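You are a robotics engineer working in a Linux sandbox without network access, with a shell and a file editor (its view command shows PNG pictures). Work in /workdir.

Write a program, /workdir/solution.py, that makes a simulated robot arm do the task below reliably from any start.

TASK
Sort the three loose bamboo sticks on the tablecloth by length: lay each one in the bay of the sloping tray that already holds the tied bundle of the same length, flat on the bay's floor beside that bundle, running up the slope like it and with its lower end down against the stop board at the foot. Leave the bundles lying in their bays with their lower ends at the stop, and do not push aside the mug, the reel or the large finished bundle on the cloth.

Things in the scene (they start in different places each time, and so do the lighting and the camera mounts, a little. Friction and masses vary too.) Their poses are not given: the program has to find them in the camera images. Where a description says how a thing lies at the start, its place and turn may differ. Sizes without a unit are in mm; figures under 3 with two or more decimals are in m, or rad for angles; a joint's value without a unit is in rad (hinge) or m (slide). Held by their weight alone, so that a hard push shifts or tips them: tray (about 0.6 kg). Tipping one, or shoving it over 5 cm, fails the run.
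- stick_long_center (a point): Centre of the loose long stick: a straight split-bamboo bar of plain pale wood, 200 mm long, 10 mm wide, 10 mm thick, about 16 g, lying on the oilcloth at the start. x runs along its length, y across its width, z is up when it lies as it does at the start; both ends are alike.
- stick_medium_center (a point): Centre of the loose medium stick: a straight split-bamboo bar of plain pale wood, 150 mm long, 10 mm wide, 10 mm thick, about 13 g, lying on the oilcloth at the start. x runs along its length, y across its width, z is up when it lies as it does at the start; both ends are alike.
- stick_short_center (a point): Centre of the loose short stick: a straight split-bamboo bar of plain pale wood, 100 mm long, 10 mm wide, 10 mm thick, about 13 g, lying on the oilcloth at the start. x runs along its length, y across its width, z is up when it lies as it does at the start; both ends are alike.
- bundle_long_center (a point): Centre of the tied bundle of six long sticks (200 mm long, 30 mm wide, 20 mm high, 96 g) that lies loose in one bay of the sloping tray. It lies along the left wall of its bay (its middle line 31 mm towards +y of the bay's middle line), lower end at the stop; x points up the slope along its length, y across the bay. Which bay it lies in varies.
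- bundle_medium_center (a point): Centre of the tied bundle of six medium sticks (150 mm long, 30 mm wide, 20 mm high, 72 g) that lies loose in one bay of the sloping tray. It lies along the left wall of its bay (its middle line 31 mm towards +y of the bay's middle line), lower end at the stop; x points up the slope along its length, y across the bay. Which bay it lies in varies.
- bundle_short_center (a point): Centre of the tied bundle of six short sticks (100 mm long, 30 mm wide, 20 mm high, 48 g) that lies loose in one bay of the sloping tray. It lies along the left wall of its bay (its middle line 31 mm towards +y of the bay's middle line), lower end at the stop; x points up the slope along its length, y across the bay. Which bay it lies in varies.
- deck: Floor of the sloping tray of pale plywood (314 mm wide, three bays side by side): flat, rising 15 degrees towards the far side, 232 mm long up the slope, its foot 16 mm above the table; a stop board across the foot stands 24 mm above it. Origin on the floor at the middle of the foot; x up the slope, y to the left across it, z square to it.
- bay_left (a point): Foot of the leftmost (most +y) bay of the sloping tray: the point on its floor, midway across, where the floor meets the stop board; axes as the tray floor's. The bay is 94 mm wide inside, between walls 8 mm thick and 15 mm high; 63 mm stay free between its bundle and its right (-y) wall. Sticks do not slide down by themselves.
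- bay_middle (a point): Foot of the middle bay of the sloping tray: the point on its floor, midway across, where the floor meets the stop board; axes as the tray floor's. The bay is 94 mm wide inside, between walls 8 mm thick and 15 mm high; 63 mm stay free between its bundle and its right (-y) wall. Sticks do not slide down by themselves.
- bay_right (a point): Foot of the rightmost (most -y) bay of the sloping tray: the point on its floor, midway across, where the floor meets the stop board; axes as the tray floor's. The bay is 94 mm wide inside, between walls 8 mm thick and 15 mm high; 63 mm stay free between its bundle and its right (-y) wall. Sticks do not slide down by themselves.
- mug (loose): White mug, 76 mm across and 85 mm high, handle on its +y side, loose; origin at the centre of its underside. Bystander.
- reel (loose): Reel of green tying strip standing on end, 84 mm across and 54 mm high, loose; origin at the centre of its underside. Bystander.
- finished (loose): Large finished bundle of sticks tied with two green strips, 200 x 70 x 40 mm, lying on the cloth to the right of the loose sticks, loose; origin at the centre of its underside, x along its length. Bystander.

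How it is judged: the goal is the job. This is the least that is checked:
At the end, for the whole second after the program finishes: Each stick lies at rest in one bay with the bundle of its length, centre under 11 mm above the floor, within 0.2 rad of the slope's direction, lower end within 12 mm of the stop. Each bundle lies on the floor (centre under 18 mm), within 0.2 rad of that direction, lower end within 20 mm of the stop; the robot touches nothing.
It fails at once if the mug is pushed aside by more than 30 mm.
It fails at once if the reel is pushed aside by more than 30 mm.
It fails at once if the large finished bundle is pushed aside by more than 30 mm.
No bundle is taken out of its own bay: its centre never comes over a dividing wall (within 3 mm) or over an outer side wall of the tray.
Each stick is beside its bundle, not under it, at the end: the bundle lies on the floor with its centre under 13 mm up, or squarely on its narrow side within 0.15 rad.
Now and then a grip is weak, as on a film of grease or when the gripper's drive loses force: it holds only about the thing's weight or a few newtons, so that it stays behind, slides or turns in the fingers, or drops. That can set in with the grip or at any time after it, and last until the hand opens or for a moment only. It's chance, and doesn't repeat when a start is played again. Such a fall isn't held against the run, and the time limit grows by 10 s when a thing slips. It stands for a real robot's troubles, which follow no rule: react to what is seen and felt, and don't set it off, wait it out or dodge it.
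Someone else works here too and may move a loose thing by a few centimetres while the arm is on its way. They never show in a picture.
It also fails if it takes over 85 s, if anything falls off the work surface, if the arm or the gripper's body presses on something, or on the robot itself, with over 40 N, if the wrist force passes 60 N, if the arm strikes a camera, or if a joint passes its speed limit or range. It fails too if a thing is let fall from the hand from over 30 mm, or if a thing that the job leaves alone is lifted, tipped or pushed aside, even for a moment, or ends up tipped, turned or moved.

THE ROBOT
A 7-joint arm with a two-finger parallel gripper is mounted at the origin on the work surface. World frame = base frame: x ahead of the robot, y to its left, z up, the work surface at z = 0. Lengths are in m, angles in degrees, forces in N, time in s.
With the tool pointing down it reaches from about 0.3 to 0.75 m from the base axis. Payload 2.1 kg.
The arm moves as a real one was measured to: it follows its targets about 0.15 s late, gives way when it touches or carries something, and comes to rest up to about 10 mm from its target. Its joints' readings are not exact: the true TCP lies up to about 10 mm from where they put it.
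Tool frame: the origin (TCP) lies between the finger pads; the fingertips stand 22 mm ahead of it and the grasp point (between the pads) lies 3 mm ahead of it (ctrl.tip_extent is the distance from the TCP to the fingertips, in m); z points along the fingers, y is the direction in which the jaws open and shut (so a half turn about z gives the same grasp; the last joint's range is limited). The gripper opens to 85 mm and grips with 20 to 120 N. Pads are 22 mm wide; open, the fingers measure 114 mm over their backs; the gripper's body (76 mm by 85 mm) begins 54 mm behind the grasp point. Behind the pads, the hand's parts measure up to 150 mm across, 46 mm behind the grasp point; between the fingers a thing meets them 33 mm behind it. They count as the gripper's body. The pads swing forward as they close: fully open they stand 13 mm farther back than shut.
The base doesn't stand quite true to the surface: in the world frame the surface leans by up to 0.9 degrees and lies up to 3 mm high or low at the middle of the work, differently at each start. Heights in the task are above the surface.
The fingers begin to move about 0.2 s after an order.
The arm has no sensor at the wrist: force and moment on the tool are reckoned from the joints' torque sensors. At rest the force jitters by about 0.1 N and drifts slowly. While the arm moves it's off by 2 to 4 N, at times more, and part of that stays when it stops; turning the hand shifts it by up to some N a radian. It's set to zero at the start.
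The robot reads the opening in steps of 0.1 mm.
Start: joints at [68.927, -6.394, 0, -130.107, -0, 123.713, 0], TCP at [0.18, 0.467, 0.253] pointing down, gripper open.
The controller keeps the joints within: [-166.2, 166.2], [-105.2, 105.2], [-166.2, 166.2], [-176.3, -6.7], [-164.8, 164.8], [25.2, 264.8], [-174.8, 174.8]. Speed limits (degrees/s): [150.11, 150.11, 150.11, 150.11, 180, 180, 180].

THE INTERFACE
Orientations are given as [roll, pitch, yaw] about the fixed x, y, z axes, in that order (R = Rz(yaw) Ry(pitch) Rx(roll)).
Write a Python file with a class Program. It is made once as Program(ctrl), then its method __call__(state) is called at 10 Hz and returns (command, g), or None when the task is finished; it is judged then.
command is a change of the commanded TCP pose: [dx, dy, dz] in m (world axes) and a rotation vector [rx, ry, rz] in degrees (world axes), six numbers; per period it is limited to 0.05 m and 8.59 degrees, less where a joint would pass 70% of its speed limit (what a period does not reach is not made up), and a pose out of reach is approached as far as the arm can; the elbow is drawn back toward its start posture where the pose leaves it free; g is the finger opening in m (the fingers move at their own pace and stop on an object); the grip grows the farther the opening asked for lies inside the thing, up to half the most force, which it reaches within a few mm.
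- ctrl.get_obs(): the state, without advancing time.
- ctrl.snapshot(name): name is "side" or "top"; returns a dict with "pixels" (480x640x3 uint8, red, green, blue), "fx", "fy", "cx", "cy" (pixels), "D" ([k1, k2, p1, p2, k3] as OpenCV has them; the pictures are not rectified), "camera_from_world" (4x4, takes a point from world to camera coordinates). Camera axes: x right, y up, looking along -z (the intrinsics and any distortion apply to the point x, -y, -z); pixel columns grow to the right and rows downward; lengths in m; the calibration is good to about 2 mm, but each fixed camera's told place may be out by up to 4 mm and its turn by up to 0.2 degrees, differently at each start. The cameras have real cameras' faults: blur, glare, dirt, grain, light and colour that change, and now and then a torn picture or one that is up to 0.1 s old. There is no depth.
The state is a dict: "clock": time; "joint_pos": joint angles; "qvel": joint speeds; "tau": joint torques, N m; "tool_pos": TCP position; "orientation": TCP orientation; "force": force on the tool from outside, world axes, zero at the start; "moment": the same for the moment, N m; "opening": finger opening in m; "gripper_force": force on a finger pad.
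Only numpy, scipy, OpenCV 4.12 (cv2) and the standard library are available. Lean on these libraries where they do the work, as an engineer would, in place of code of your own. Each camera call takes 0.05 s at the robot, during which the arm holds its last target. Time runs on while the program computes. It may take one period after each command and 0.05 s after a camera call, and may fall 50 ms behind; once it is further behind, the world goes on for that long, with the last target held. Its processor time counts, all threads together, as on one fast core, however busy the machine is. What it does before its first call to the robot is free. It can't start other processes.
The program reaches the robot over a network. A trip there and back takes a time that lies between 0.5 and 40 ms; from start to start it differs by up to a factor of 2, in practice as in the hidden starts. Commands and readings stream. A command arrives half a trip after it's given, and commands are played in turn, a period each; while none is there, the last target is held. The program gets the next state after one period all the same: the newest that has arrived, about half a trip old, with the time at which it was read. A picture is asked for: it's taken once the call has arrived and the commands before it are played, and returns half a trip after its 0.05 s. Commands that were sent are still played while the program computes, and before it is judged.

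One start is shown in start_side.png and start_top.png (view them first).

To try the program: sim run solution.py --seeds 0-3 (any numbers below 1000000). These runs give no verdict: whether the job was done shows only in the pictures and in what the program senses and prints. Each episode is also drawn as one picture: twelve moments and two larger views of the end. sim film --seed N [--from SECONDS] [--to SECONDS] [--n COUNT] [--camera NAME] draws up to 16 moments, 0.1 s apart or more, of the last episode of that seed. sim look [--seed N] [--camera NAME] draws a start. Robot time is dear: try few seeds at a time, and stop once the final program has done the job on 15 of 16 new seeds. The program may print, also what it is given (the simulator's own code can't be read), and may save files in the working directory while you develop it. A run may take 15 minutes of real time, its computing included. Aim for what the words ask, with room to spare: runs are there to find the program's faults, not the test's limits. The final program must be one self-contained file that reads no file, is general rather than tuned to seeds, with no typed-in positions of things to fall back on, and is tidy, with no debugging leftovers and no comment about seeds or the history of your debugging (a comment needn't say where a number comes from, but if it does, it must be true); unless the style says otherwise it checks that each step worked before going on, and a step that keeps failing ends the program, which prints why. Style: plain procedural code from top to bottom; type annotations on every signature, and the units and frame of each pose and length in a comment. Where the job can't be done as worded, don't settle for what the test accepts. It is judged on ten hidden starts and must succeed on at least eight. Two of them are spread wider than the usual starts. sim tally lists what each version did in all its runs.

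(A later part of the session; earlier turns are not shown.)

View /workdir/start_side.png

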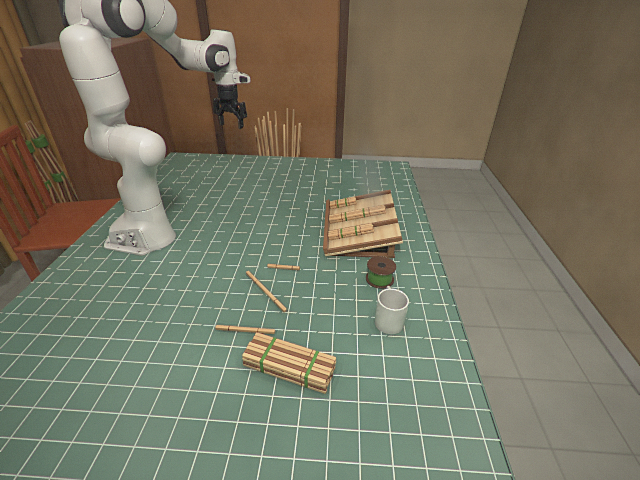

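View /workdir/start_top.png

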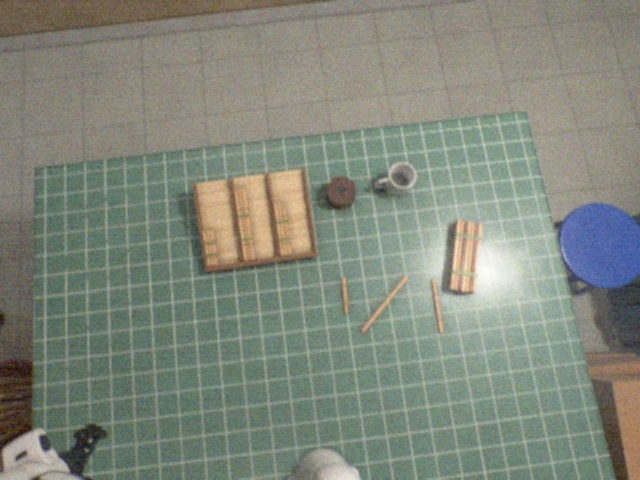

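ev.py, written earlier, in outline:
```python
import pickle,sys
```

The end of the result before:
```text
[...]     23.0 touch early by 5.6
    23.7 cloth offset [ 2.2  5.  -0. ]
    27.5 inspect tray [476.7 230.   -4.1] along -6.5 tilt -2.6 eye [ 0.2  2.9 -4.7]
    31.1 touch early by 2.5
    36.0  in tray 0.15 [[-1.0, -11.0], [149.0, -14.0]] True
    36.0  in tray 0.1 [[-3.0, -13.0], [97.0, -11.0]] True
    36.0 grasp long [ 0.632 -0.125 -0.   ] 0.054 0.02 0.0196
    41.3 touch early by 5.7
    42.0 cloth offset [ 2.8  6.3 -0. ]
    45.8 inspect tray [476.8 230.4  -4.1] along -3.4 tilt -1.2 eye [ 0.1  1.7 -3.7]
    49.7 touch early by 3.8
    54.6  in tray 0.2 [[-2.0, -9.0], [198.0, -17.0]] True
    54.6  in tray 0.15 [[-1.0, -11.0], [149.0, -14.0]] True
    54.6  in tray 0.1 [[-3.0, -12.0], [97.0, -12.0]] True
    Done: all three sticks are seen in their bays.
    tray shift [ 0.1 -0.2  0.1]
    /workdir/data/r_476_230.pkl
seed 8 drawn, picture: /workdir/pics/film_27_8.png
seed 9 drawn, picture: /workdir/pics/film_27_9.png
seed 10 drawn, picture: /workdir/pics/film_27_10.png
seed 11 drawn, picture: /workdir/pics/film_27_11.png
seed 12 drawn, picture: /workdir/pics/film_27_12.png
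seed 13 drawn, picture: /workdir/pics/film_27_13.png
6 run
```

```bash
cd /workdir; cat > ev2.py <<'E'
from ev import *
rows=[]
for spec in sys.argv[1:]:
    fn,idx=spec.split(':')
    S=scenes(fn);e=S[0][2];L=[s for s in S if not s[1]]
    for i in idx.split(','):
        t,_,sc=L[int(i)];st=find_sticks(sc,e,list(LENGTHS));r=[]
        for v,h in ((sc.top,70),(sc.side,55)):
            u,w=project(v,tray_to_world(sc.tray,np.array([.11,0,0]))).astype(int);k=200/h
            for im in (v.image[...,::-1],v.change[...,::-1]*400+128):
                im=cv2.resize(im[w-h:w+h,u-h:u+h],None,fx=k,fy=k,interpolation=cv2.INTER_CUBIC).clip(0,255).astype(np.uint8)
                for n,p in st.items():
                    for q in project(v,stick_ends(p,LENGTHS[n])): cv2.circle(im,tuple(np.int32((q-[u-h,w-h]+.5)*k)),2,(255,0,0),-1)
                for q in outline_pixels(v,sc.tray).mean(2).reshape(-1,2): cv2.circle(im,tuple(np.int32((q-[u-h,w-h]+.5)*k)),1,(0,0,255),-1)
                cv2.putText(im,'%.0f'%t,(5,15),0,.5,(255,0,0),2);r.append(im)
        rows.append(np.hstack(r))
cv2.imwrite('o.png',np.vstack(rows))
E
python3 ev2.py data/r_433_258.pkl:3 data/r_443_100.pkl:1,2,4,5
```

View /workdir/o.png

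View /workdir/pics/film_27_11.png

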